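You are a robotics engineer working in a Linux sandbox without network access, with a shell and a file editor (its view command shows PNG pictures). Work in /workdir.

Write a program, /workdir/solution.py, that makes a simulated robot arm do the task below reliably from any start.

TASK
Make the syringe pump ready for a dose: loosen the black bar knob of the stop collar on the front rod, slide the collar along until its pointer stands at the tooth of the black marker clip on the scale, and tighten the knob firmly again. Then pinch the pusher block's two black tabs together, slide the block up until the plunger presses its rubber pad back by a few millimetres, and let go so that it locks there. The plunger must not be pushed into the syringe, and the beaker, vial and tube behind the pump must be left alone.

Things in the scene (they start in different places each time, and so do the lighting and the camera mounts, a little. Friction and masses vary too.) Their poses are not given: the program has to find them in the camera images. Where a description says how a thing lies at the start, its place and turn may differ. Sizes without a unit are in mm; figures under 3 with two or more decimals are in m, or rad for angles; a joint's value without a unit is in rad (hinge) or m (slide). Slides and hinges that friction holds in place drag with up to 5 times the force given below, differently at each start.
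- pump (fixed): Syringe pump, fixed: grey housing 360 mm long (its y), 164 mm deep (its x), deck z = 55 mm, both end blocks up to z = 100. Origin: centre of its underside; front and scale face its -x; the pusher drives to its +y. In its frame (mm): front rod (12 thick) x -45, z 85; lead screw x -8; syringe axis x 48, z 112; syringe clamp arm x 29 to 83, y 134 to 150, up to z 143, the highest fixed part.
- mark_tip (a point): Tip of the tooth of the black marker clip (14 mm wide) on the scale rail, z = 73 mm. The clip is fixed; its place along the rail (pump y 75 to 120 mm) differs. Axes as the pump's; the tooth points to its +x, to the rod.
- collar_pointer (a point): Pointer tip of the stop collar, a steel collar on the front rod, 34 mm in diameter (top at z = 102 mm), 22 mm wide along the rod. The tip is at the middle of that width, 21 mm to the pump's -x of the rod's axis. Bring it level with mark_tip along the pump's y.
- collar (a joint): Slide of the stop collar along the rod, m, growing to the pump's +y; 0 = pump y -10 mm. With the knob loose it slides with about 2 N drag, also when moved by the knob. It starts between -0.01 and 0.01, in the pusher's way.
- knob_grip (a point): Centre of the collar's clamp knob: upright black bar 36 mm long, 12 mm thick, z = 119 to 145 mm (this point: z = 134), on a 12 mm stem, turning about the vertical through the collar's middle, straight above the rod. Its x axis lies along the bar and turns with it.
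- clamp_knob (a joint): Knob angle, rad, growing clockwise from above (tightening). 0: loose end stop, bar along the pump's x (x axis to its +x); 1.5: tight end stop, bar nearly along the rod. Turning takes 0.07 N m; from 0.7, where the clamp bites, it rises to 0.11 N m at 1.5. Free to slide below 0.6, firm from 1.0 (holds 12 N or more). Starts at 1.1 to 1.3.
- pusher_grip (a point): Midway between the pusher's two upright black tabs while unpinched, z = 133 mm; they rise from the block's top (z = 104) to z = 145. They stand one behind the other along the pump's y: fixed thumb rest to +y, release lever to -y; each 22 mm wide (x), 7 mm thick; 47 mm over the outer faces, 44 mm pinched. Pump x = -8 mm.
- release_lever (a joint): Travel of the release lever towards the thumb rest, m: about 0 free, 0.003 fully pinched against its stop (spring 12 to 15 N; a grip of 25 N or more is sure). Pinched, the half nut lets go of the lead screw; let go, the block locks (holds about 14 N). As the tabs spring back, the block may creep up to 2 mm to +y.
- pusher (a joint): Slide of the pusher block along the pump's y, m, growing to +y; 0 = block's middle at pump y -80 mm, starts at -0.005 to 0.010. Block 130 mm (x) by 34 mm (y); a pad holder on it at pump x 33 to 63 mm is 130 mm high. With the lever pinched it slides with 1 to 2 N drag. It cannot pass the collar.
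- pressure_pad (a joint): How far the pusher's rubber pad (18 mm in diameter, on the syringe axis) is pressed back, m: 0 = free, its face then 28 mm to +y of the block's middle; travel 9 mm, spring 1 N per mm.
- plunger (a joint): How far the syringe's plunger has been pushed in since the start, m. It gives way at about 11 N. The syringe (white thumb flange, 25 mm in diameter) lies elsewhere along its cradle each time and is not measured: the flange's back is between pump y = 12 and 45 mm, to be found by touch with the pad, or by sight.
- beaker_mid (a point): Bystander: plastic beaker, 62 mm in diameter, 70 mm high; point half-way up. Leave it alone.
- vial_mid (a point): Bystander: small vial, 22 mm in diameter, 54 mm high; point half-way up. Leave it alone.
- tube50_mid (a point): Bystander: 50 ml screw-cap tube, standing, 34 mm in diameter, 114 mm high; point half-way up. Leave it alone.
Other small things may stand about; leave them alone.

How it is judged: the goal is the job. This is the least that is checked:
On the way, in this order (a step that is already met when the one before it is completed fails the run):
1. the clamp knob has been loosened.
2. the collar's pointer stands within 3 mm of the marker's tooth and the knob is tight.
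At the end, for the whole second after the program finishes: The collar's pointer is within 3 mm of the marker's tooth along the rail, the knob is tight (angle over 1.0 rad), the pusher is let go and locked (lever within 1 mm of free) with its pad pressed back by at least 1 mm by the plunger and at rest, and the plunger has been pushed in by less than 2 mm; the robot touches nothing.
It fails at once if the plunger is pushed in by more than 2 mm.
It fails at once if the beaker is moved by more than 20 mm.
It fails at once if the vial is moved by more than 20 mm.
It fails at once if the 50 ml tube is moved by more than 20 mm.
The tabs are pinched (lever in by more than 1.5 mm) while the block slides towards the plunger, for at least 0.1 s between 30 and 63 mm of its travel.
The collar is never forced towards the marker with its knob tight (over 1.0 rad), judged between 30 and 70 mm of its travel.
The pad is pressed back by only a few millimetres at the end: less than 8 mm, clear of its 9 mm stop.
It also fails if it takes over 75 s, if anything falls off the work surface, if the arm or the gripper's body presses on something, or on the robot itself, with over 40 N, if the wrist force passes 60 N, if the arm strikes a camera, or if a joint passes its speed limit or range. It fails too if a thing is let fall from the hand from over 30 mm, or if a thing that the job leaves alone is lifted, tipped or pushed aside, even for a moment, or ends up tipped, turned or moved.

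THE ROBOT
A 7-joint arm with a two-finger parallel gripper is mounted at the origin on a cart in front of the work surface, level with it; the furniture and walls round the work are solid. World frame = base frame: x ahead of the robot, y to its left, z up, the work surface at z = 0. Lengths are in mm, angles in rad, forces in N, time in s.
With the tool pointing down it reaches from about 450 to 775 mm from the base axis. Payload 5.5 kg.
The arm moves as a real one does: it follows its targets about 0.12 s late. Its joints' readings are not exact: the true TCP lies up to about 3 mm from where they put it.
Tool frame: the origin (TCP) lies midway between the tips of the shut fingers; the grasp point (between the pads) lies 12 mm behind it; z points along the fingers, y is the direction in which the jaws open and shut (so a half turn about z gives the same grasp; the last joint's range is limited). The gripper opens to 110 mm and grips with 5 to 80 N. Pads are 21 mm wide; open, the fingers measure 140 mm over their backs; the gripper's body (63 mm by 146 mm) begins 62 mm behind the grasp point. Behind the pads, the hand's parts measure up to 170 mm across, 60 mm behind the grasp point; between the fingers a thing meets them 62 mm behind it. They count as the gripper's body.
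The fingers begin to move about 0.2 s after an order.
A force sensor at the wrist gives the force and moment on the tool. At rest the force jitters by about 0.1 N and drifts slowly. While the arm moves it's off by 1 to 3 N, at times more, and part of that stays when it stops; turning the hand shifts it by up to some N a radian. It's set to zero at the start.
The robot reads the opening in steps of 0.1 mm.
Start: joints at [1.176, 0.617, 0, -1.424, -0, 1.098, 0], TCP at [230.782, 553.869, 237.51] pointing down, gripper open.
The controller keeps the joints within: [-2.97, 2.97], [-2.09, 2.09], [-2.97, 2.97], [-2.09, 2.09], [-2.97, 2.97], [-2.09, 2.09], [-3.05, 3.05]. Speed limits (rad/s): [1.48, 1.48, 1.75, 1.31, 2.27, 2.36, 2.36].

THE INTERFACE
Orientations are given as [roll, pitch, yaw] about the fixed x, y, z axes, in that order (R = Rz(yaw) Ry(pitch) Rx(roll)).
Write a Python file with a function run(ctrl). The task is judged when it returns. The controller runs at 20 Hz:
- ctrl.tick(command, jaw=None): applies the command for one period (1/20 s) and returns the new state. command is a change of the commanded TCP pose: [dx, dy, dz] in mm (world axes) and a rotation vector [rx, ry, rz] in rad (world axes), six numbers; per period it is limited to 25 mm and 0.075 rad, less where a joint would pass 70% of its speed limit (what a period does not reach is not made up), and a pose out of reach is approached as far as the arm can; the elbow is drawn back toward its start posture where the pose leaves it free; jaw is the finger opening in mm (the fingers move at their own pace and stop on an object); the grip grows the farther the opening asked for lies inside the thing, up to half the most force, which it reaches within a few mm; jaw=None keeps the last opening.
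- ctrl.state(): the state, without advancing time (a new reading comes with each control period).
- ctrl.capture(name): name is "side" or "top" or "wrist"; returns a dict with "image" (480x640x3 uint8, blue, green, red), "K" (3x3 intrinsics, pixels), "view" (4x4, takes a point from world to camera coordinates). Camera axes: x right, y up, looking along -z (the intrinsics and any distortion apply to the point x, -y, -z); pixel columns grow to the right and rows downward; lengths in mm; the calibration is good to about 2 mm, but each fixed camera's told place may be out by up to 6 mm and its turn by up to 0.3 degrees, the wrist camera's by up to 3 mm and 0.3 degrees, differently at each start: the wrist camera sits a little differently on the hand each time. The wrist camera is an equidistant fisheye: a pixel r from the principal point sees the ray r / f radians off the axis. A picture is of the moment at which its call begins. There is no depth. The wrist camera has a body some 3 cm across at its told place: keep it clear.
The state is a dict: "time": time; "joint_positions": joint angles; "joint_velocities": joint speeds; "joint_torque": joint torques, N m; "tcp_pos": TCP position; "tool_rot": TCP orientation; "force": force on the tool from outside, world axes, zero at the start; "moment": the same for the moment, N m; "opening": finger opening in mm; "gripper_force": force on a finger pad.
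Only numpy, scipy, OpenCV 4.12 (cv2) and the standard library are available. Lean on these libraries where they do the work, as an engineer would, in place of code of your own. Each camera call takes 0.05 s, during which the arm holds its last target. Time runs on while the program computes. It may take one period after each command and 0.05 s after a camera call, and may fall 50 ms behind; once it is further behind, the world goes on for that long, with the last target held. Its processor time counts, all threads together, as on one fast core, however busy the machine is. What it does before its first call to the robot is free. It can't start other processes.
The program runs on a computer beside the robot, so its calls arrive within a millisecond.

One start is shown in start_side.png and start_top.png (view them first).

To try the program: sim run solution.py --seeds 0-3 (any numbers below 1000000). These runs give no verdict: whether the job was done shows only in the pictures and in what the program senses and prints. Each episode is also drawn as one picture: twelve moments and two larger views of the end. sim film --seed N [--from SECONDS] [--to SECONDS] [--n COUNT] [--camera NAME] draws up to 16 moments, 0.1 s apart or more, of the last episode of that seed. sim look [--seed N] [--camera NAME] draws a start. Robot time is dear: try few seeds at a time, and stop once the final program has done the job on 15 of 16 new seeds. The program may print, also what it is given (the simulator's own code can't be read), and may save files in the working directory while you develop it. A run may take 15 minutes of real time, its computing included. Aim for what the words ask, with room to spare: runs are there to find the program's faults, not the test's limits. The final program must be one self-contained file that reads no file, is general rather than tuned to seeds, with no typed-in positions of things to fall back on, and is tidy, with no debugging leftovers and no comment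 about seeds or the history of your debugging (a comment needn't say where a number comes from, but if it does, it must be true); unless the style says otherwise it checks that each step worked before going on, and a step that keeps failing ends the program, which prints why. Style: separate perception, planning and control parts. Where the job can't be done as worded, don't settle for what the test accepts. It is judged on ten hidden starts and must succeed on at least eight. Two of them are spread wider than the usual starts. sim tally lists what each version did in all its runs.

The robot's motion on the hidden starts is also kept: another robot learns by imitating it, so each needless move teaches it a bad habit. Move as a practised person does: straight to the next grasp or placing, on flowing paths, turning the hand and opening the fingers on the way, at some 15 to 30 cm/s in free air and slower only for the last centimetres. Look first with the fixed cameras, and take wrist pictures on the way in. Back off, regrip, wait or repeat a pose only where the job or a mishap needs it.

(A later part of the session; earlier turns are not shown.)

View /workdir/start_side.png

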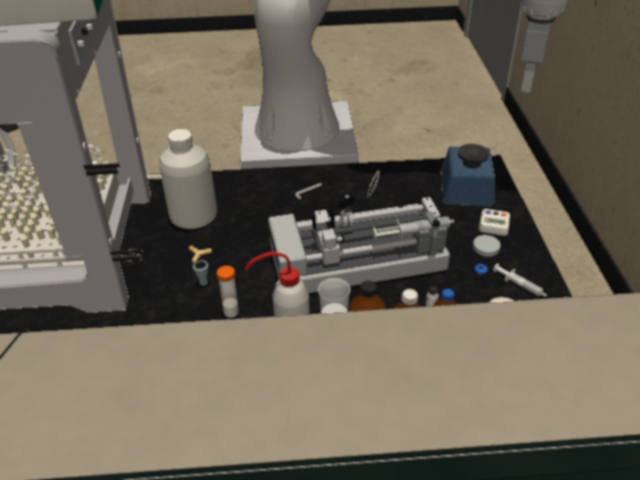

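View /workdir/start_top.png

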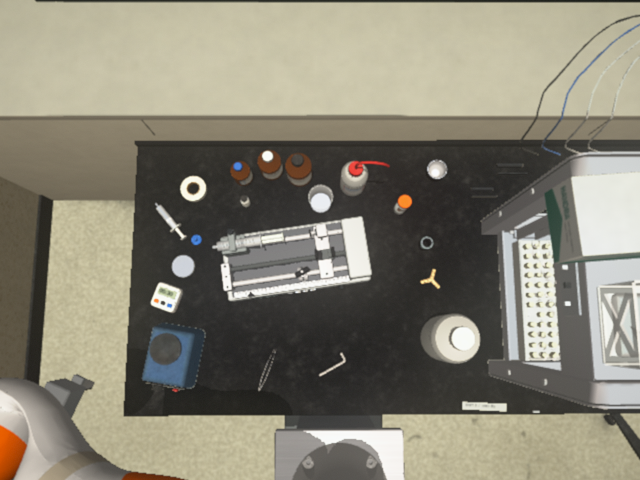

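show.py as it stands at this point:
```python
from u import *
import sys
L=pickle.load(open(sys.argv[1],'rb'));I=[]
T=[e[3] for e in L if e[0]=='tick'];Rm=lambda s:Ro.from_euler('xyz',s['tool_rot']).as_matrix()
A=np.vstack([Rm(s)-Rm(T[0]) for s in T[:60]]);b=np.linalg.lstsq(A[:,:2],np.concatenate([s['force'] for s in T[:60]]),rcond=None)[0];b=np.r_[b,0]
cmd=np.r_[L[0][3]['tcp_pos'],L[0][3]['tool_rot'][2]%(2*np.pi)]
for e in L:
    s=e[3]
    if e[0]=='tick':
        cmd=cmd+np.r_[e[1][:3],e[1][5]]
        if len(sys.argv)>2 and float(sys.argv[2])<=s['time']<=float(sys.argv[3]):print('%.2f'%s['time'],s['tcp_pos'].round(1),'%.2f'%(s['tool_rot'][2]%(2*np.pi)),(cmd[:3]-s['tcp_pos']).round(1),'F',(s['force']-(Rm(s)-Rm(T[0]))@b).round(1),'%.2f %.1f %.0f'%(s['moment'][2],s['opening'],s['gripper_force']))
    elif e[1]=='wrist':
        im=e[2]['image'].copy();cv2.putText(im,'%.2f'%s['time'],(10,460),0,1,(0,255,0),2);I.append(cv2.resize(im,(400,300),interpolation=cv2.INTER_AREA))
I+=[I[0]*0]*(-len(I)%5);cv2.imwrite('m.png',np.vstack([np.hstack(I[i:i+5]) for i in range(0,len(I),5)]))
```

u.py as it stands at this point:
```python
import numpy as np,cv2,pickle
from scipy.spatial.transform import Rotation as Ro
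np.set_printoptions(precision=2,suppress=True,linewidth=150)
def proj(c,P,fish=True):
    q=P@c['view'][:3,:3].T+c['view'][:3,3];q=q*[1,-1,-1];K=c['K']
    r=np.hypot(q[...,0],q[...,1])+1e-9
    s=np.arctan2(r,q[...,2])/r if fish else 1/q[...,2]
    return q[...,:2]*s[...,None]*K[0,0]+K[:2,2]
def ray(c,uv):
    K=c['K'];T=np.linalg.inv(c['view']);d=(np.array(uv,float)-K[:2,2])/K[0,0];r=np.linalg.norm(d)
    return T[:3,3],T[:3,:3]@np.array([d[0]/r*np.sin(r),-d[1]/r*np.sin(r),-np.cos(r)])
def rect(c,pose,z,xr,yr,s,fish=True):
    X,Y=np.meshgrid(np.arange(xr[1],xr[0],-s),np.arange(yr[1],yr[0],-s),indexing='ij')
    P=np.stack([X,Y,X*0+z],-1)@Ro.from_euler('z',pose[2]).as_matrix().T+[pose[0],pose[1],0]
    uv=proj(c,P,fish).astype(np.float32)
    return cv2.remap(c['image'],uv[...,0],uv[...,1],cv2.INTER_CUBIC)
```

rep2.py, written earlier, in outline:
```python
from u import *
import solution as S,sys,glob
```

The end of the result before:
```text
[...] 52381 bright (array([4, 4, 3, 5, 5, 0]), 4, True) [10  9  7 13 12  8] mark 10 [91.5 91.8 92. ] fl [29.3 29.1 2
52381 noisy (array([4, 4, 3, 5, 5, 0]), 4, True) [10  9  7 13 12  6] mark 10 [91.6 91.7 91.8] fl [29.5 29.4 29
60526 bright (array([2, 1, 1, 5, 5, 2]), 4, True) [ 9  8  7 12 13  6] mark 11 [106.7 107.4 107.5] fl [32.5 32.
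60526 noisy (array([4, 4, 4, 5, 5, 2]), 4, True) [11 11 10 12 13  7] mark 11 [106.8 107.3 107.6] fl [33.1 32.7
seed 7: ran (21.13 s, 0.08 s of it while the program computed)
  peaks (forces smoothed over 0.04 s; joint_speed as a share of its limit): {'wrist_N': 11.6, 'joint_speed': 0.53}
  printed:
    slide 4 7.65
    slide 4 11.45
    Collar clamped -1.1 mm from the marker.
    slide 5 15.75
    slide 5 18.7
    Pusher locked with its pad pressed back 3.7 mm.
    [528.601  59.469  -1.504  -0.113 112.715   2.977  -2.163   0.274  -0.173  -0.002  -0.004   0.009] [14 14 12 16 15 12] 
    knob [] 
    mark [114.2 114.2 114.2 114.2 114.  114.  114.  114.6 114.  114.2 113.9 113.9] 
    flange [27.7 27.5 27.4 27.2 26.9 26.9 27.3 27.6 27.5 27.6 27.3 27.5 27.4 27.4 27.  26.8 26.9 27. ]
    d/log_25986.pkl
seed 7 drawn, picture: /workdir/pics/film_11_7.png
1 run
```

```bash
cd /workdir; python3 -m pyflakes solution.py 2>&1 | head; awk 'length>112{print FILENAME": "FNR" "length}' solution.py; sed -n '/-- planning/,$p' solution.py; python3 show.py d/log_52381.pkl 7.7 13 | awk 'NR%2'
```

```text
# ------------------------------------------------------------------ planning

GRIP_Z, CLEAR_Z = 122.0, 172.0          # fingertip heights: on the knob or tabs, and well above
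KNOB_LOOSE, KNOB_FIRM, KNOB_TIGHT = 0.3, 1.12, 1.32
KNOB_OPENING, TABS_OPENING = 32.0, 76.0
PAD_PRESS = 3.3                         # the block creeps up to 2 mm further when let go
PAD_PRESS_ACCEPTED = (2.0, 6.5)
COLLAR_TOLERANCE = 1.8
FREE_SPEED, SLIDE_SPEED, ARRIVAL_SPEED = 270.0, 130.0, 35.0
ACCELERATION = 650.0
TURN_SPEED, TURN_LEVER = 1.0, 120.0     # a turn counts as TURN_LEVER mm of path per rad
VIEWPOINTS = [(-85, 70, 0.5), (-70, 30, 0.3), (-40, -10, 0.1), (-15, -40, 0.0)]     # x, y, knob angle


def hand_pose(pump, x, y, z, knob_angle=0.0):
    """Hand pose at a point of the pump, with the jaws across a bar at the given knob angle."""
    return np.r_[pump.to_world([x, y, z]), np.pi + pump.yaw - knob_angle]


def between(start, goal, share, z):
    pose = start + share * (goal - start)
    return np.r_[pose[:2], z, pose[3]]


def way_in(start, goal):
    """Guide poses for a sweep high over the pump, in view of it, that curves down onto the goal."""
    share = 1 - 130 / max(np.linalg.norm((goal - start)[:2]), 130)
    return [between(start, goal, share, CLEAR_Z + 30), between(start, goal, 1, CLEAR_Z + 15),
            between(start, goal, 1, KNOB_TOP)]


def arch(start, goal):
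    """Guide poses that rise from one upright grip and come down on another, turning all the way."""
    rising = [(0, 0.08, CLEAR_Z - 12), (0.2, 0.28, CLEAR_Z + 4)] if start[2] < KNOB_TOP else []
    falling = [(0.8, 0.8, CLEAR_Z + 4), (1, 1, CLEAR_Z - 8)]
    return [np.r_[between(start, goal, share, z)[:3], between(start, goal, turned, z)[3]]
            for share, turned, z in rising + falling]


class Trajectory:
    """A smooth timed path from the first pose to the last, drawn towards the guide poses between."""

    def __init__(self, poses, speed, gentle):
        degree = min(2, len(poses) - 1)
        knots = np.r_[np.zeros(degree), np.linspace(0, 1, len(poses) - degree + 1), np.ones(degree)]
        self.poses = BSpline(knots, np.array(poses), degree)(np.linspace(0, 1, 200))
        steps = np.diff(self.poses, axis=0) * [1, 1, 1, TURN_LEVER]
        lengths = np.linalg.norm(steps, axis=1) + 1e-9
        travel = np.linalg.norm(steps[:, :3], axis=1)
        if gentle:
            speed = np.minimum(speed, ARRIVAL_SPEED + 5 * (travel.sum() - travel.cumsum()))
        least_time = np.maximum(travel / speed, np.abs(steps[:, 3]) / TURN_LEVER / TURN_SPEED) + 1e-9
        bend = np.linalg.norm(np.diff(steps / lengths[:, None], axis=0), axis=1) / lengths[1:]
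        limit = np.minimum((lengths / least_time)[1:], np.sqrt(1.5 * ACCELERATION / (bend + 1e-9)))
        pace = np.r_[0, limit, 0]
        along = np.r_[0, lengths.cumsum()]
        pace = np.sqrt((pace ** 2 + 2 * ACCELERATION * np.abs(along[:, None] - along)).min(1))
        self.times = np.r_[0, np.cumsum(2 * lengths / (pace[1:] + pace[:-1]))]
        self.duration = self.times[-1]

    def __call__(self, time):
        return np.array([np.interp(time, self.times, column) for column in self.poses.T])


# ------------------------------------------------------------------- control

PERIOD = 0.05
JOINT_SPEED_LIMITS = np.array([1.48, 1.48, 1.75, 1.31, 2.27, 2.36, 2.36])
FORCE_LIMIT = 45.0
YIELD_RATE = np.array([0.012, 0.012, 0.005])    # mm per N and period
RIGID, SUPPLE = np.zeros((3, 3)), np.eye(3)


class Arm:
    """Follows trajectories, works the fingers and yields to the wrist force."""

    def __init__(self, ctrl):
        self.ctrl = ctrl
        self.state = ctrl.state()
        self.target = self.pose
        self.free_readings = []
        self.bias = np.zeros((3, 3))

    @property
    def pose(self):
        return np.r_[self.state["tcp_pos"], self.state["tool_rot"][2] % (2 * np.pi)]

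    @property
    def force(self):
        return self.state["force"] - self._bias_terms() @ self.bias

    def _bias_terms(self):
        yaw = self.pose[3]
        return np.array([np.cos(yaw), np.sin(yaw), 1])

    def _fit_bias(self):
        """The force sensor's zero turns with the hand: fit it to the readings in free air."""
        readings = np.array(self.free_readings)
        self.bias = np.linalg.lstsq(readings[:, :3], readings[:, 3:], rcond=None)[0]

    def tick(self, target=None, jaw=None):
        change = np.zeros(4) if target is None else target - self.target
        change /= max(1.0, np.linalg.norm(change[:3]) / 22, abs(change[3]) / 0.074)
        self.target = self.target + change
        self.state = self.ctrl.tick([*change[:3], 0, 0, change[3]], jaw)

    def move(self, goal, speed, guide=None, jaw=None, look=None, every=5, within=np.inf,
             until=None, yielding=RIGID, gentle=True):
        """Move to goal(), which may shift as look() is called every few periods within some mm of it.

        The hand yields to forces within the projection given.  Returns False if until() stops it.
        """
        end = goal()
        path = Trajectory([self.target, *(guide(self.target, end) if guide else []), end], speed, gentle)
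        clock, correction, give, looked = 0.0, np.zeros(4), np.zeros(4), False
        for count in range(1, int(path.duration / PERIOD) + 20):
            looking = (look is not None and count % every == 0 and clock < path.duration - 0.4
                       and np.linalg.norm((end - self.target)[:2]) < within)
            clock += PERIOD * (self._haste() if looking or looked else 1)
            correction += 0.35 * (goal() - end - correction)
            give[:3] += YIELD_RATE * (yielding @ self.force)
            self.tick(path(clock) + correction + give, jaw)
            if not yielding.any():
                self.free_readings.append(np.r_[self._bias_terms(), self.state["force"]])
            if np.linalg.norm(self.force) > FORCE_LIMIT:
                raise StepFailed("the hand met too much resistance")
            if looking:
                look()
            looked = looking
            if until and until():
                return False
            left = goal() + give - self.target
            if clock >= path.duration and np.linalg.norm(left[:3]) < 0.2 and abs(left[3]) < 0.01:
                break
        return True

    def _haste(self):
        """A picture holds the arm for a period: the steps round it are this much longer to keep the pace."""
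        load = np.max(np.abs(self.state["joint_velocities"]) / JOINT_SPEED_LIMITS)
        return np.clip(0.55 / (load + 1e-6), 1.0, 1.4)

    def make_up_shortfall(self, goal):
        """After a descent, make up any sideways motion that the joints' speed limits cut short."""
        shortfall = (self.target - self.pose) * [1, 1, 0, 1]
        if np.linalg.norm(shortfall[:2]) > 1 or abs(shortfall[3]) > 0.03:
            self.target = self.target - shortfall
            self.move(goal, SLIDE_SPEED)

    def grip(self, width):
        """Close firmly on a thing of the given width, yielding to it; return whether it is held."""
        self._fit_bias()
        for _ in range(30):
            before = self.state["opening"]
            self.tick(self.target + np.r_[YIELD_RATE * self.force, 0], jaw=max(width - 12, 0))
            if abs(self.state["opening"] - before) < 0.15 and self.state["gripper_force"] > 30:
                break
        return self.holds(width)

    def holds(self, width):
        return abs(self.state["opening"] - width) < 1.4 and self.state["gripper_force"] > 25

    def release(self, opening):
        """Open the fingers, returning as soon as they are off the thing."""
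        clear = min(self.state["opening"] + 6, opening - 2)
        for _ in range(30):
            self.tick(jaw=opening)
            if self.state["opening"] > clear:
                return
        raise StepFailed("the fingers did not open")

    def rise(self):
        above = np.r_[self.target[:2], CLEAR_Z, self.target[3]]
        self.move(lambda: above, FREE_SPEED, gentle=False)


# ------------------------------------------------------------------- the job

ATTEMPTS = 3


class Job:
    def __init__(self, ctrl):
        self.ctrl = ctrl
        self.arm = Arm(ctrl)
        tool = transform(self.arm.state["tcp_pos"],
                         Rotation.from_euler("xyz", self.arm.state["tool_rot"]).as_rotvec())
        self.pump = Pump(*locate_pump(ctrl.capture("top")), ctrl.capture("wrist")["view"] @ tool)
        self.lead = 0.0                 # how far the held part is ahead of the hand along the rod

    def do(self):
        self.take_knob()
        self.set_collar()
        self.set_pusher()

    def look(self):
        shot = self.ctrl.capture("wrist")
        if not self.pump.mount_known:
            self.pump.calibrate(shot, self.arm.state["opening"])
        return self.pump.observe(shot)

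    def survey(self):
        view, seen = self.look()
        if Pump.KNOB_DOT in seen:
            self.pump.knob_start.add(find_knob_angle(view, np.array([ROD_X, self.pump.collar, KNOB_TOP])))

    def hand_y(self):
        return self.pump.from_world(self.arm.pose[:3])[1]

    def watch(self, part):
        """Measure where the part under the hand stands; return the View, or None if it is not seen."""
        self.pump.moved(part, self.hand_y() + self.lead)
        view, seen = self.look()
        if not seen & Pump.LANDMARKS_ON[part]:
            return None
        self.lead = self.pump.state[part] - self.hand_y()
        return view

    def look_around(self, ready, look, what):
        """Try other viewpoints when the pictures on the way did not show enough."""
        self.arm.rise()
        for x, y, angle in VIEWPOINTS:
            self.arm.move(lambda: hand_pose(self.pump, x, y, CLEAR_Z + 10, angle), FREE_SPEED,
                          look=look, gentle=False)
            look()
            if ready():
                return
        raise StepFailed(f"the wrist pictures do not show enough to take the {what}")

    def take(self, what, goal, width, opening, guide, ready, look, **watching):
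        """Come down on an upright grip, once ready() says enough has been seen, and close on it."""
        arm = self.arm

        def blind():
            return not ready() and np.linalg.norm((goal() - arm.target)[:2]) < 10

        for _ in range(ATTEMPTS):
            if arm.move(goal, FREE_SPEED, guide, opening, look, until=blind, **watching):
                arm.make_up_shortfall(goal)
                if arm.grip(width):
                    self.lead = 0.0
                    return
                arm.release(opening)
            self.look_around(ready, look, what)
            guide, watching = arch, {}
        raise StepFailed(f"the {what} could not be gripped")

    def take_knob(self):
        pump = self.pump

        def goal():
            angle = pump.knob_start.value if pump.knob_start.known else np.mean(KNOB_START_RANGE)
            return hand_pose(pump, ROD_X, pump.collar, GRIP_Z, np.clip(angle, *KNOB_START_RANGE))

        self.take("knob", goal, KNOB_THICKNESS, KNOB_OPENING, way_in,
                  lambda: pump.collar_known and pump.marker.known, self.survey, every=3, within=300)

    def turn_knob(self, angle):
        """Turn the held knob, stopping if it prises the jaws apart; return the angle reached."""
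        arm, pump = self.arm, self.pump
        goal = np.r_[arm.target[:3], hand_pose(pump, 0, 0, 0, angle)[3]]
        if arm.move(lambda: goal, SLIDE_SPEED, yielding=SUPPLE, until=lambda: not arm.holds(KNOB_THICKNESS)):
            return angle
        slip = max(arm.state["opening"] - KNOB_THICKNESS, 0) / FINGER_WIDTH
        hand_angle = np.pi + pump.yaw - arm.pose[3]
        return hand_angle - np.sign(angle - hand_angle) * slip

    def slide(self, part, destination):
        """Slide the held part along the rods to pump y destination(), steering by sight."""
        arm, pump = self.arm, self.pump
        start = arm.target

        def goal():
            way = destination() - self.lead - pump.from_world(start[:3])[1]
            return start + np.r_[way * pump.along, 0]

        arm.move(goal, SLIDE_SPEED, look=lambda: self.watch(part), every=4,
                 yielding=SUPPLE - np.outer(pump.along, pump.along))

    def set_collar(self):
        pump = self.pump
        for _ in range(ATTEMPTS):
            if self.turn_knob(KNOB_LOOSE) > KNOB_LOOSE + 0.2:
                raise StepFailed("the knob did not come loose")
            self.slide(Pump.COLLAR, lambda: pump.marker.value)
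            if self.turn_knob(KNOB_TIGHT) < KNOB_FIRM:
                raise StepFailed("the knob could not be tightened")
            if not self.watch(Pump.COLLAR) and not self.arm.holds(KNOB_THICKNESS):
                raise StepFailed("the knob is neither seen nor held")
            error = pump.collar - pump.marker.value
            if abs(error) < COLLAR_TOLERANCE:
                self.arm.release(TABS_OPENING)
                print(f"Collar clamped {error:+.1f} mm from the marker.")
                return
        raise StepFailed(f"the collar stays {error:+.1f} mm from the marker")

    def pad_press(self):
        """How far the pad is pressed back, from where its face stands against the block."""
        pump = self.pump
        for _ in range(ATTEMPTS):
            view = self.watch(Pump.PUSHER)
            if view:
                free_face = pump.pusher + PAD_REACH
                face = find_rim(view, free_face - PAD_TRAVEL / 2, PAD_TRAVEL / 2 + 1, PAD_RADIUS)
                return free_face - (pump.flange.value if face is None else face)
        raise StepFailed("the pusher is not seen, so the pad cannot be checked")

    def set_pusher(self):
        arm, pump = self.arm, self.pump
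        advance = PAD_PRESS - PAD_REACH
        for _ in range(ATTEMPTS):
            # Just ahead of the pinched middle, the fingers meet the lever first and free the block.
            self.take("tabs", lambda: hand_pose(pump, TABS_X, pump.pusher + 0.5, GRIP_Z), TABS_PINCHED,
                      TABS_OPENING, arch, lambda: pump.pusher_known and pump.flange.known, self.look, every=7)
            self.slide(Pump.PUSHER, lambda: pump.flange.value + advance)
            arm.release(TABS_OPENING)
            arm.rise()
            press = self.pad_press()
            if PAD_PRESS_ACCEPTED[0] < press < PAD_PRESS_ACCEPTED[1]:
                print(f"Pusher locked with its pad pressed back {press:.1f} mm.")
                return
            advance += np.mean(PAD_PRESS_ACCEPTED) - press
        raise StepFailed(f"the pad stays pressed back {press:.1f} mm")


def run(ctrl):
    try:
        Job(ctrl).do()
    except StepFailed as failure:
        print(f"Stopped: {failure}.")
        for _ in range(10):
            ctrl.tick(np.zeros(6), TABS_OPENING)
7.70 [457.8 120.9 119.3] 1.65 [-0.1 -0.  -0.1] F [ 0.3 -0.9  2.1] 0.53 11.8 40
7.80 [457.7 120.9 119.2] 1.65 [ 0.  -0.   1.1] F [-0.3 -0.5 -0.8] 0.09 37.8 0
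7.90 [457.6 120.9 120.6] 1.65 [ 0.1 -0.1  5.6] F [ 0.3  0.3 -1.3] 0.08 69.6 0
8.00 [457.5 120.7 126.1] 1.67 [ 0.2 -1.  12.2] F [-0.9  1.5 -1.5] 0.08 75.2 0
8.10 [457.6 119.7 137.3] 1.71 [ 0.4 -5.8 21. ] F [-0.9 -0.8 -3.6] 0.06 75.9 0
8.25 [458.1 112.8 158.1] 1.81 [  0.4 -11.8  11.3] F [0.1 1.8 1.8] 0.08 76.0 0
8.35 [458.7 102.4 167.2] 1.90 [  0.5 -15.    5.6] F [-0.6  1.8  1.5] 0.08 76.0 0
8.45 [459.2  89.3 171.8] 2.00 [  0.6 -16.    2.8] F [-2.6 -0.   1.4] 0.09 76.0 0
8.60 [460.1  69.5 174.8] 2.13 [  0.4 -12.5   0.9] F [-1.2 -1.6 -1.3] 0.08 76.0 0
8.70 [460.6  58.4 175.6] 2.21 [  0.6 -16.    0.5] F [ 0.1  0.4 -0.2] 0.07 76.0 0
8.80 [461.2  44.5 175.9] 2.31 [  0.6 -16.7   0.1] F [1.4 0.2 0.4] 0.07 76.0 0
8.90 [461.8  30.  176. ] 2.41 [  0.7 -17.4  -0.3] F [ 0.8  1.9 -0.1] 0.07 76.0 0
9.05 [462.6  12.2 175.6] 2.53 [  0.5 -14.4  -0.7] F [-1.4  1.   1.3] 0.06 76.0 0
9.15 [463.1  -0.4 174.9] 2.62 [  0.6 -15.9  -1.5] F [ 0.6 -0.8  2.4] 0.06 76.0 0
9.25 [463.7 -14.1 173.4] 2.72 [  0.5 -15.4  -3. ] F [ 1.3 -1.8 -0.6] 0.06 76.0 0
9.40 [464.4 -31.7 168.6] 2.84 [ 0.2 -8.3 -7.4] F [-0.6 -0.5  1. ] 0.06 76.0 0
9.50 [464.8 -38.8 161.1] 2.90 [ -0.2  -6.5 -15.9] F [ 0.2 -1.4  1.7] 0.06 76.0 0
9.60 [464.8 -44.1 147.6] 2.94 [ -0.1  -2.7 -14.5] F [-0.1 -1.   0.3] 0.05 76.0 0
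9.70 [464.6 -46.3 135.5] 2.96 [ 0.  -0.8 -9.7] F [-0.4 -1.2 -0.1] 0.05 76.0 0
9.80 [464.6 -47.  127.5] 2.96 [ 0.  -0.2 -6. ] F [ 0.6 -1.8  0.4] 0.05 76.0 0
9.90 [464.5 -47.2 122.6] 2.96 [ 0.1 -0.1 -2.8] F [-1.2 -0.8 -0.1] 0.05 76.0 0
10.00 [464.5 -47.2 120.4] 2.96 [ 0.  -0.  -0.7] F [ 0.  -0.8 -0. ] 0.05 76.0 0
10.10 [464.6 -47.3 119.9] 2.96 [ 0.   0.  -0.1] F [-0.1 -0.3 -0.1] 0.06 76.0 0
10.20 [464.6 -47.3 119.8] 2.96 [ 0. -0. -0.] F [ 0.  -0.2  0.1] 0.05 50.0 0
10.30 [464.6 -47.3 119.8] 2.96 [0. 0. 0.] F [ 0.  -0.2 -0. ] 0.29 43.6 40
10.40 [464.6 -47.  119.8] 2.96 [0.6 3.  0. ] F [-1.2 -5.1  0.7] 0.30 43.5 40
10.50 [465.1 -44.  119.8] 2.96 [ 2.2 12.1  0. ] F [-2.9 -7.9  0.9] 0.39 43.5 40
10.65 [467.5 -31.1 119.8] 2.96 [ 2.6 14.5  0. ] F [-1.7 -8.   0.3] 0.38 43.5 40
10.75 [469.8 -18.8 119.8] 2.96 [ 3.  17.5 -0. ] F [ 0.1 -8.4 -1.5] 0.35 43.5 40
10.90 [473.1  -1.  119.8] 2.96 [ 2.5 14.7 -0. ] F [-0.  -7.  -0.8] 0.31 43.5 40
11.00 [475.3  11.1 119.8] 2.96 [ 1.9 11.3 -0. ] F [ 2.8 -3.2 -0.9] 0.27 43.5 40
11.10 [477.   20.3 119.8] 2.96 [ 1.2  7.4 -0. ] F [ 2.3 -3.6 -1.3] 0.24 43.5 40
11.20 [478.1  26.  119.8] 2.96 [ 0.4  3.2 -0. ] F [ 2.4 -4.1 -0.9] 0.24 43.5 40
11.30 [478.5  28.3 119.8] 2.96 [ 0.   0.9 -0. ] F [ 1.3 -6.2  0.6] 0.25 43.5 40
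11.40 [478.6  28.7 119.8] 2.96 [-0.1  0.5 -0. ] F [ 1.1 -6.7  0.7] 0.28 43.5 40
11.50 [478.5  29.1 119.7] 2.96 [0.  0.1 0.8] F [ 0.3 -0.2 -0.3] 0.05 66.9 0
11.60 [478.5  29.2 121. ] 2.96 [0.1 0.  6. ] F [-0.3 -0.2 -1.8] 0.05 74.8 0
11.70 [478.4  29.2 126.9] 2.96 [ 0.1  0.  13.1] F [ 0.3 -0.1 -2.6] 0.05 75.9 0
11.80 [478.4  29.2 138.9] 2.96 [ 0.1  0.  17.7] F [ 1.2 -0.6 -1. ] 0.05 76.0 0
11.90 [478.6  29.2 153.8] 2.96 [-0.1 -0.  13.7] F [-1.2 -1.7  2.2] 0.06 76.0 0
12.00 [478.7  29.2 165. ] 2.96 [-0.2 -0.   6.8] F [ 0.7 -1.5  2.1] 0.05 76.0 0
```

```bash
cd /workdir; sim run solution.py --seeds 100-107 | grep -v -e drawn -e printed | sed 's/(forces.*limit)//'
```

```text
seed 100: ran (16.05 s)
  peaks : {'wrist_N': 7.06, 'joint_speed': 0.52}
    Collar clamped +1.2 mm from the marker.
    Pusher locked with its pad pressed back 2.6 mm.
seed 101: ran (13.45 s)
  peaks : {'wrist_N': 12.86, 'joint_speed': 0.54}
    Collar clamped +0.4 mm from the marker.
    Pusher locked with its pad pressed back 3.4 mm.
seed 102: ran (13.15 s)
  peaks : {'wrist_N': 9.54, 'joint_speed': 0.51}
    Collar clamped -0.3 mm from the marker.
    Pusher locked with its pad pressed back 3.3 mm.
seed 103: ran (12.9 s)
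  peaks : {'wrist_N': 9.6, 'joint_speed': 0.5}
    Collar clamped +0.3 mm from the marker.
    Pusher locked with its pad pressed back 3.7 mm.
seed 104: ran (13.4 s)
  peaks : {'wrist_N': 11.22, 'joint_speed': 0.52}
    Collar clamped +0.3 mm from the marker.
    Pusher locked with its pad pressed back 3.2 mm.
seed 105: ran (13.1 s)
  peaks : {'wrist_N': 10.23, 'joint_speed': 0.52}
    Collar clamped +1.5 mm from the marker.
    Pusher locked with its pad pressed back 3.0 mm.
seed 106: ran (12.9 s)
  peaks : {'wrist_N': 10.41, 'joint_speed': 0.51}
    Collar clamped -0.3 mm from the marker.
    Pusher locked with its pad pressed back 3.1 mm.
seed 107: ran (13.25 s)
  peaks : {'wrist_N': 10.36, 'joint_speed': 0.52}
    Collar clamped +0.5 mm from the marker.
    Pusher locked with its pad pressed back 3.5 mm.
8 run
```

```bash
cd /workdir; cat solution.py tail.txt > dev.py; cat >> dev.py <<'E'
_l=Job.look
def _look(j):
    r=_l(j);p=j.pump;print('%.2f'%j.arm.state['time'],r[1],'hand %.1f collar %.1f pusher %.1f'%(j.hand_y(),p.collar,p.pusher),len(p.marker.values),len(p.flange.values),p.mount_known);return r
Job.look=_look
E
sim run dev.py --seeds 100,105
```

```text
seed 100: ran (16.05 s)
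  peaks (forces smoothed over 0.04 s; joint_speed as a share of its limit): {'wrist_N': 7.05, 'joint_speed': 0.52}
  printed:
    1.75 set() hand 236.4 collar -10.0 pusher -77.5 0 0 True
    1.95 set() hand 199.3 collar -10.0 pusher -77.5 0 0 True
    2.15 set() hand 162.1 collar -10.0 pusher -77.5 0 0 True
    2.35 set() hand 124.9 collar -10.0 pusher -77.5 0 0 True
    2.55 set() hand 87.7 collar -10.0 pusher -77.5 0 0 True
    2.75 set() hand 50.4 collar -10.0 pusher -77.5 0 0 True
    2.95 set() hand 14.7 collar -10.0 pusher -77.5 0 0 True
    3.45 set() hand 0.3 collar -10.0 pusher -77.5 0 0 True
    3.75 set() hand 28.1 collar -10.0 pusher -77.5 0 0 True
    4.20 {0, 1, 2, 3, 4} hand 58.1 collar -8.3 pusher -77.8 1 1 True
    4.80 {0, 1, 2, 3, 4, 5} hand 32.1 collar -8.0 pusher -76.8 2 2 True
    5.10 {0, 1, 2, 3, 4, 5} hand 27.5 collar -8.4 pusher -77.1 3 3 True
    5.40 {0, 1, 2, 3, 4, 5} hand 15.6 collar -8.8 pusher -77.7 4 4 True
    5.70 {3, 4, 5} hand 3.3 collar -8.7 pusher -77.6 4 5 True
    8.00 {0, 1, 3, 4, 5} hand -5.4 collar -6.3 pusher -77.5 5 6 True
    8.25 {0, 1, 2, 3, 4, 5} hand 20.5 collar 19.3 pusher -77.5 6 7 True
    8.50 {0, 1, 2, 3, 4, 5} hand 52.6 collar 51.8 pusher -77.2 7 7 True
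    10.20 {3} hand 101.8 collar 102.8 pusher -77.2 7 7 True
    Collar clamped +1.2 mm from the marker.
    10.85 {1, 3} hand 100.5 collar 103.2 pusher -77.2 8 8 True
    11.25 {2, 3, 4} hand 61.6 collar 103.9 pusher -77.1 9 9 True
    11.65 {0, 1, 4, 5} hand 5.6 collar 103.9 pusher -77.1 10 10 True
    12.05 {0, 1, 2, 5} hand -48.9 collar 104.0 pusher -77.1 11 11 True
    13.25 {4} hand -73.4 collar 104.0 pusher -73.8 11 11 True
    14.70 {0, 1, 2, 3, 4, 5} hand -7.4 collar 103.6 pusher -7.6 11 12 True
    Pusher locked with its pad pressed back 3.0 mm.
    [569.522  -9.115  -2.759  -0.196 103.61   -7.612  -2.171  -1.814   0.395   0.004  -0.007   0.006] [10 11  9 12 12 10] 
    knob [1.238] 
    mark [101.4 101.6 101.5 101.6 101.3 101.1 101.5 100.7 101.  101.1  99.8] 
    flange [17.6 17.8 16.8 15.9 15.4 16.8 16.1 17.1 17.5 17.7 16.9 17.1]
    d/log_5900.pkl
seed 105: ran (13.1 s)
  peaks (forces smoothed over 0.04 s; joint_speed as a share of its limit): {'wrist_N': 9.89, 'joint_speed': 0.52}
  printed:
    1.45 {0, 1, 2} hand 289.2 collar -10.0 pusher -77.5 1 0 True
    1.65 {0, 1, 2} hand 246.0 collar -10.0 pusher -77.5 2 0 True
    1.85 {0, 1, 2, 3} hand 200.1 collar -16.3 pusher -77.5 3 0 True
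    2.05 {0, 1, 2, 3, 4} hand 155.3 collar -16.1 pusher -81.0 4 0 True
    2.25 {0, 1, 2, 3, 4} hand 110.9 collar -15.9 pusher -80.8 5 0 True
    2.45 {0, 1, 2, 3, 4} hand 69.1 collar -15.7 pusher -80.5 6 1 True
    2.65 {0, 1, 3, 4} hand 28.2 collar -15.5 pusher -80.2 6 2 True
    2.85 {3, 4} hand -4.8 collar -15.3 pusher -80.1 7 3 True
    5.05 {0, 1, 3, 4, 5} hand -11.7 collar -12.7 pusher -79.9 8 4 True
    5.30 {0, 1, 3, 4, 5} hand 14.5 collar 13.4 pusher -79.9 9 5 True
    7.15 {3} hand 84.3 collar 85.9 pusher -79.9 9 5 True
    Collar clamped +1.5 mm from the marker.
    7.80 {3} hand 83.1 collar 86.0 pusher -79.9 9 5 True
    8.20 {3, 4, 5} hand 46.0 collar 85.0 pusher -79.7 10 6 True
    8.60 {0, 4, 5} hand -4.8 collar 85.0 pusher -79.8 11 7 True
    9.00 {0, 1, 2, 4, 5} hand -54.3 collar 84.8 pusher -80.1 12 8 True
    10.20 {3, 4} hand -76.4 collar 85.0 pusher -77.2 12 9 True
    10.45 {2, 4} hand -50.3 collar 85.0 pusher -51.0 12 10 True
    11.75 {0, 1, 2, 3, 4, 5} hand -2.2 collar 84.7 pusher -3.5 12 11 True
    Pusher locked with its pad pressed back 2.9 mm.
    [486.952  45.568  -1.17    0.008  84.746  -3.537   1.301   0.735   0.385   0.001  -0.004   0.013] [12 11  9 13 13  6] 
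    knob [1.204 1.141] 
    mark [83.  83.3 84.  84.4 84.5 84.5 84.  84.4 84.4 84.  84.4 84. ] 
    flange [21.  20.9 21.1 22.  22.2 22.2 22.2 22.  21.7 22.2 21.3]
    d/log_83441.pkl
seed 100 drawn, picture: /workdir/pics/film_21_100.png
seed 105 drawn, picture: /workdir/pics/film_21_105.png
2 run
```

```bash
cd /workdir; python3 -c "
from u import *
L=[e for e in pickle.load(open('d/log_5900.pkl','rb')) if e[0]=='cap' and e[1]=='wrist']
I=[L[i][2]['image'] for i in(3,4,5,10,16,17,18,19,20)]
cv2.imwrite('m.png',np.vstack([np.hstack(I[i:i+3]) for i in(0,3,6)]))
import glob
for f in sorted(glob.glob('d/log*')):
    print(f,[e for e in pickle.load(open(f,'rb')) if e[0]=='cap'][-1][2]['K'].ravel()[[0,2,5]])
"
```

View /workdir/m.png

```text
d/log_16840.pkl [371.65 319.53 242.59]
d/log_25986.pkl [371.65 319.53 242.59]
d/log_47925.pkl [371.65 319.53 242.59]
d/log_49157.pkl [371.65 319.53 242.59]
d/log_50418.pkl [371.65 319.53 242.59]
d/log_51730.pkl [371.65 319.53 242.59]
d/log_52381.pkl [371.65 319.53 242.59]
d/log_5900.pkl [371.65 319.53 242.59]
d/log_60526.pkl [371.65 319.53 242.59]
d/log_83441.pkl [371.65 319.53 242.59]
```

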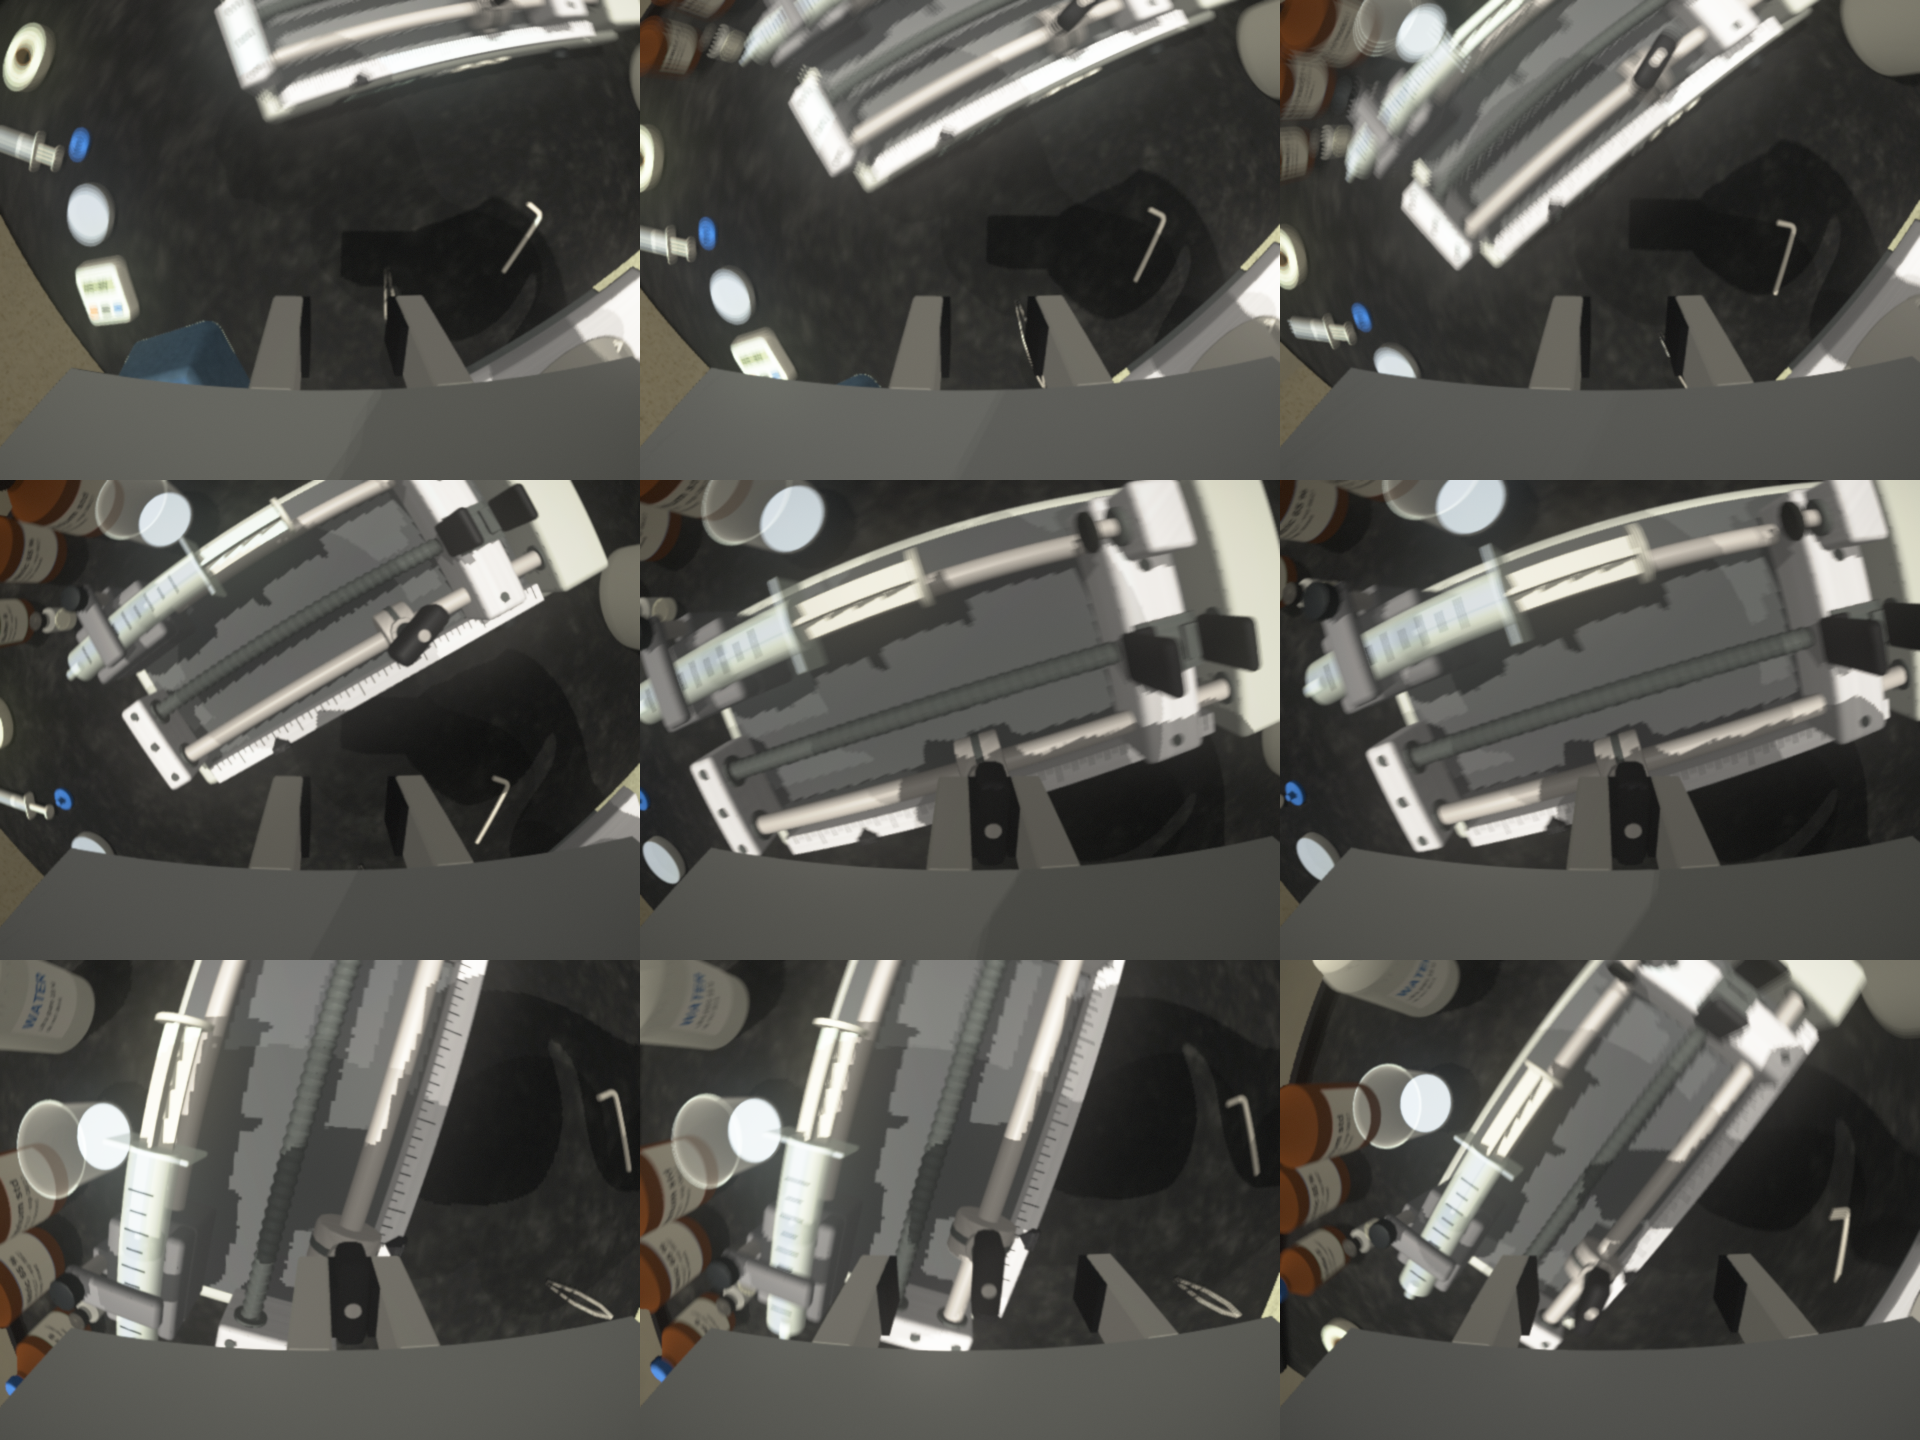

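```bash
cd /workdir; cat > lat.py <<'E'
from rep2 import *
from scipy.optimize import least_squares
def twist(s):
    q=s['joint_positions'];R=np.eye(3);p=np.zeros(3);v=np.zeros(3);w=np.zeros(3)
    for qi,qd,ax,d in zip(q,s['joint_velocities'],[(0,0,1),(0,1,0),(0,0,1),(0,-1,0),(0,0,1),(0,1,0),(0,0,1)],[0,360,0,420,0,400,0]):
        p=p+R@[0,0,d];a=R@ax;w+=a*qd;v+=np.cross(a*qd,-p);R=R@Ro.from_rotvec(np.array(ax)*qi).as_matrix()
    return v,w
od=S.Pump._detect;last={}
def det(s,v): r=od(s,v);last['r']=r;return r
S.Pump._detect=det
for f in sorted(glob.glob('d/log*')):
    O=[];ci=pi=0;pc=pp=False
    for P,v,seen,c,s in replay(f):
        hc=s['opening']<25;hp=s['gripper_force']>20 and s['opening']>40
        ci+=hc;pi+=(hp or pp);pp=hp or pp
        if seen:O.append((c,twist(s),last['r'],ci,pi,P.collar,P.pusher))
    n=len(O);c0=np.zeros(ci+1);p0=np.zeros(pi+1)
    for o in O:c0[o[3]]=o[5];p0[o[4]]=o[6]
    def res(x,sg):
        st=P.state+x[:12];e=x[12:20];D=x[20:20+6*n].reshape(-1,6);cc=x[20+6*n:][:ci+1];pq=x[20+6*n+ci+1:];r=[D.ravel(),st[6:]/[2,2,2,.004,.004,.004],e/sg,cc/10,pq/10,x[:6]/10]
        for (c,(v,w),px,a,b,_,_),d in zip(O,D):
            st[4]=c0[a]+cc[a];st[5]=p0[b]+pq[b];L=P._landmarks(st)[list(px)];uv=np.array(list(px.values()))
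            F=S.transform(st[:3],[e[6],e[7],st[3]]);W=L@F[:3,:3].T+F[:3,3]
            W=W+(v+np.cross(w,W))*(e[0]+e[1]*(uv[:,1:]-240)/480)/1000
            m=st[6:]+d*P.ARM_PLAY;u=S.project(W,S.transform(m[:3],m[3:])@c['view'],c['K']);z=(u-[320,240])/371
            r.append(((u+z*e[2]+e[3:5]+z*(z**2).sum(1,keepdims=True)*e[5]-uv)/.2).ravel())
        return np.concatenate(r)
    print(f)
    for sg in([1e-3]*6+[1e-6]*2,[20,20]+[1e-3]*4+[1e-6]*2,[20,20,3,3,3,3,.005,.005]):
        r=least_squares(res,np.zeros(22+6*n+ci+pi),args=(np.array(sg),),method='lm',max_nfev=1500,ftol=1e-3)
        print('  cost %.1f'%r.cost,r.x[12:18],r.x[18:20]*1000,'mount',(P.state+r.x[:12])[6:]*[1,1,1,1e3,1e3,1e3],'collar %.1f'%(c0[-1]+r.x[20+6*n+ci]),'mark %.1f'%P.marker.value)
E
OMP_NUM_THREADS=1 python3 lat.py
```

```text
d/log_16840.pkl
  cost 38.7 [ 0. -0. -0.  0. -0.  0.] [0. 0.] mount [-0.88 -0.02  0.1   0.39 -2.03  7.35] collar 103.9 mark 103.4
  cost 37.7 [ 0.68 -1.    0.    0.   -0.    0.  ] [0. 0.] mount [-0.82 -0.09  0.06  0.48 -2.1   7.69] collar 103.9 mark 103.4
  cost 30.1 [ 0.83 -0.31 -2.53  0.42 -1.73  2.76] [1.64 3.77] mount [-0.91 -0.15  0.08 -1.94 -1.12  7.9 ] collar 103.8 mark 103.4
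d/log_25986.pkl
  cost 69.5 [ 0. -0. -0.  0. -0.  0.] [0. 0.] mount [-2.85  0.05  0.04 -1.67 -4.33  7.95] collar 112.7 mark 114.2
  cost 68.6 [ 0.37 -0.79 -0.    0.   -0.    0.  ] [0. 0.] mount [-2.83  0.03  0.02 -1.6  -4.38  8.16] collar 112.7 mark 114.2
  cost 52.4 [ 0.53 -0.43 -3.58  0.21 -2.32  3.5 ] [2.27 5.39] mount [-2.89  0.09  0.09 -5.12 -3.49  8.45] collar 112.6 mark 114.2
d/log_47925.pkl
  cost 69.4 [ 0. -0.  0.  0. -0.  0.] [0. 0.] mount [-3.26 -0.84 -0.08 -1.33 -3.6  11.03] collar 93.5 mark 93.7
  cost 67.0 [ 1.19 -0.91  0.   -0.   -0.    0.  ] [0. 0.] mount [-3.25 -0.9  -0.15 -1.27 -3.81 11.58] collar 93.5 mark 93.7
  cost 50.1 [ 1.61  0.23 -0.52  0.16 -2.8   1.57] [2.46 7.37] mount [-3.18 -1.72 -0.42 -3.2  -2.37 11.27] collar 93.8 mark 93.7
d/log_49157.pkl
  cost 22.6 [0. 0. 0. 0. 0. 0.] [0. 0.] mount [-0.68  0.83  0.37 -1.21 -2.66 10.59] collar 94.7 mark 94.5
  cost 21.7 [0.87 0.41 0.   0.   0.   0.  ] [0. 0.] mount [-0.72  0.84  0.35 -1.27 -2.9  10.86] collar 94.6 mark 94.5
  cost 19.2 [ 0.7   0.61  0.06  0.51 -0.28  0.23] [1.7  3.51] mount [-0.78  0.47  0.23  0.75 -1.25 10.74] collar 94.7 mark 94.5
d/log_50418.pkl
  cost 58.0 [ 0. -0. -0. -0. -0. -0.] [-0.  0.] mount [-1.86  1.75  0.52  3.46 -4.98  6.24] collar 92.9 mark 92.1
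  cost 56.0 [ 0.73 -1.5  -0.   -0.   -0.   -0.  ] [-0.  0.] mount [-1.79  1.64  0.47  3.79 -5.22  6.84] collar 92.8 mark 92.1
  cost 36.2 [ 1.6  -0.45 -2.4  -0.66 -3.62  1.67] [-1.83  7.15] mount [-0.92  1.05  0.35 -2.32 -2.84  7.53] collar 92.3 mark 92.1
d/log_51730.pkl
  cost 78.3 [ 0.  0.  0. -0. -0.  0.] [0. 0.] mount [-0.52 -1.2  -0.29 -0.3   0.36 11.23] collar 115.8 mark 115.8
  cost 78.0 [ 0.46  0.04  0.   -0.   -0.    0.  ] [0. 0.] mount [-0.49 -1.22 -0.3  -0.31  0.35 11.25] collar 115.8 mark 115.8
  cost 62.0 [ 0.44 -1.25 -2.14 -0.4  -1.65  3.27] [3.01 2.43] mount [-0.76 -1.33 -0.3  -3.15 -1.86 11.05] collar 115.8 mark 115.8
d/log_52381.pkl
  cost 27.4 [ 0. -0. -0. -0. -0.  0.] [0. 0.] mount [-2.23  0.84  0.21  0.39 -3.5   9.21] collar 92.2 mark 91.7
  cost 27.2 [ 0.3  -0.38 -0.   -0.   -0.    0.  ] [0. 0.] mount [-2.2   0.81  0.2   0.44 -3.55  9.35] collar 92.2 mark 91.7
  cost 23.3 [ 0.6  -0.1  -1.8  -0.44 -1.06  1.74] [-0.63  5.01] mount [-1.67  0.53  0.14  0.13 -2.05  9.85] collar 92.2 mark 91.7
d/log_5900.pkl
  cost 172.8 [ 0. -0. -0.  0. -0. -0.] [0. 0.] mount [-3.46 -1.57 -0.34  4.03 -6.77  4.14] collar 103.7 mark 101.3
  cost 64.3 [11.62 -3.33 -0.    0.   -0.    0.  ] [-0.  0.] mount [-2.98 -2.21 -0.67  4.78 -6.41  3.28] collar 103.6 mark 101.3
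  cost 56.8 [11.99 -3.   -4.38  0.36 -0.99  3.29] [-4.74  3.26] mount [-2.24 -1.7  -0.41  0.86 -1.23  3.95] collar 103.2 mark 101.3
d/log_60526.pkl
  cost 61.5 [ 0. -0. -0.  0. -0.  0.] [0. 0.] mount [-2.06 -1.89 -0.44  2.09 -4.4   2.55] collar 108.2 mark 107.3
  cost 38.2 [ 4.56 -1.07  0.    0.   -0.    0.  ] [0. 0.] mount [-1.85 -2.2  -0.63  2.53 -5.43  4.57] collar 108.1 mark 107.3
  cost 31.3 [ 4.91 -0.64 -2.49  0.66 -1.76  2.7 ] [-0.18  3.8 ] mount [-1.74 -2.24 -0.59 -0.57 -2.57  5.19] collar 107.9 mark 107.3
d/log_83441.pkl
  cost 103.5 [ 0. -0.  0.  0.  0.  0.] [0. 0.] mount [ 1.32  0.56  0.49  1.45 -3.98 13.09] collar 84.8 mark 84.2
  cost 69.1 [ 5.23 -1.96  0.    0.   -0.    0.  ] [0. 0.] mount [ 1.09  0.61  0.26  1.43 -5.55 15.7 ] collar 84.4 mark 84.2
  cost 52.8 [ 5.54 -1.52 -1.62  0.74 -2.11  2.68] [1.55 7.2 ] mount [ 1.31  0.02  0.05  0.1  -1.65 16.04] collar 84.7 mark 84.2
```

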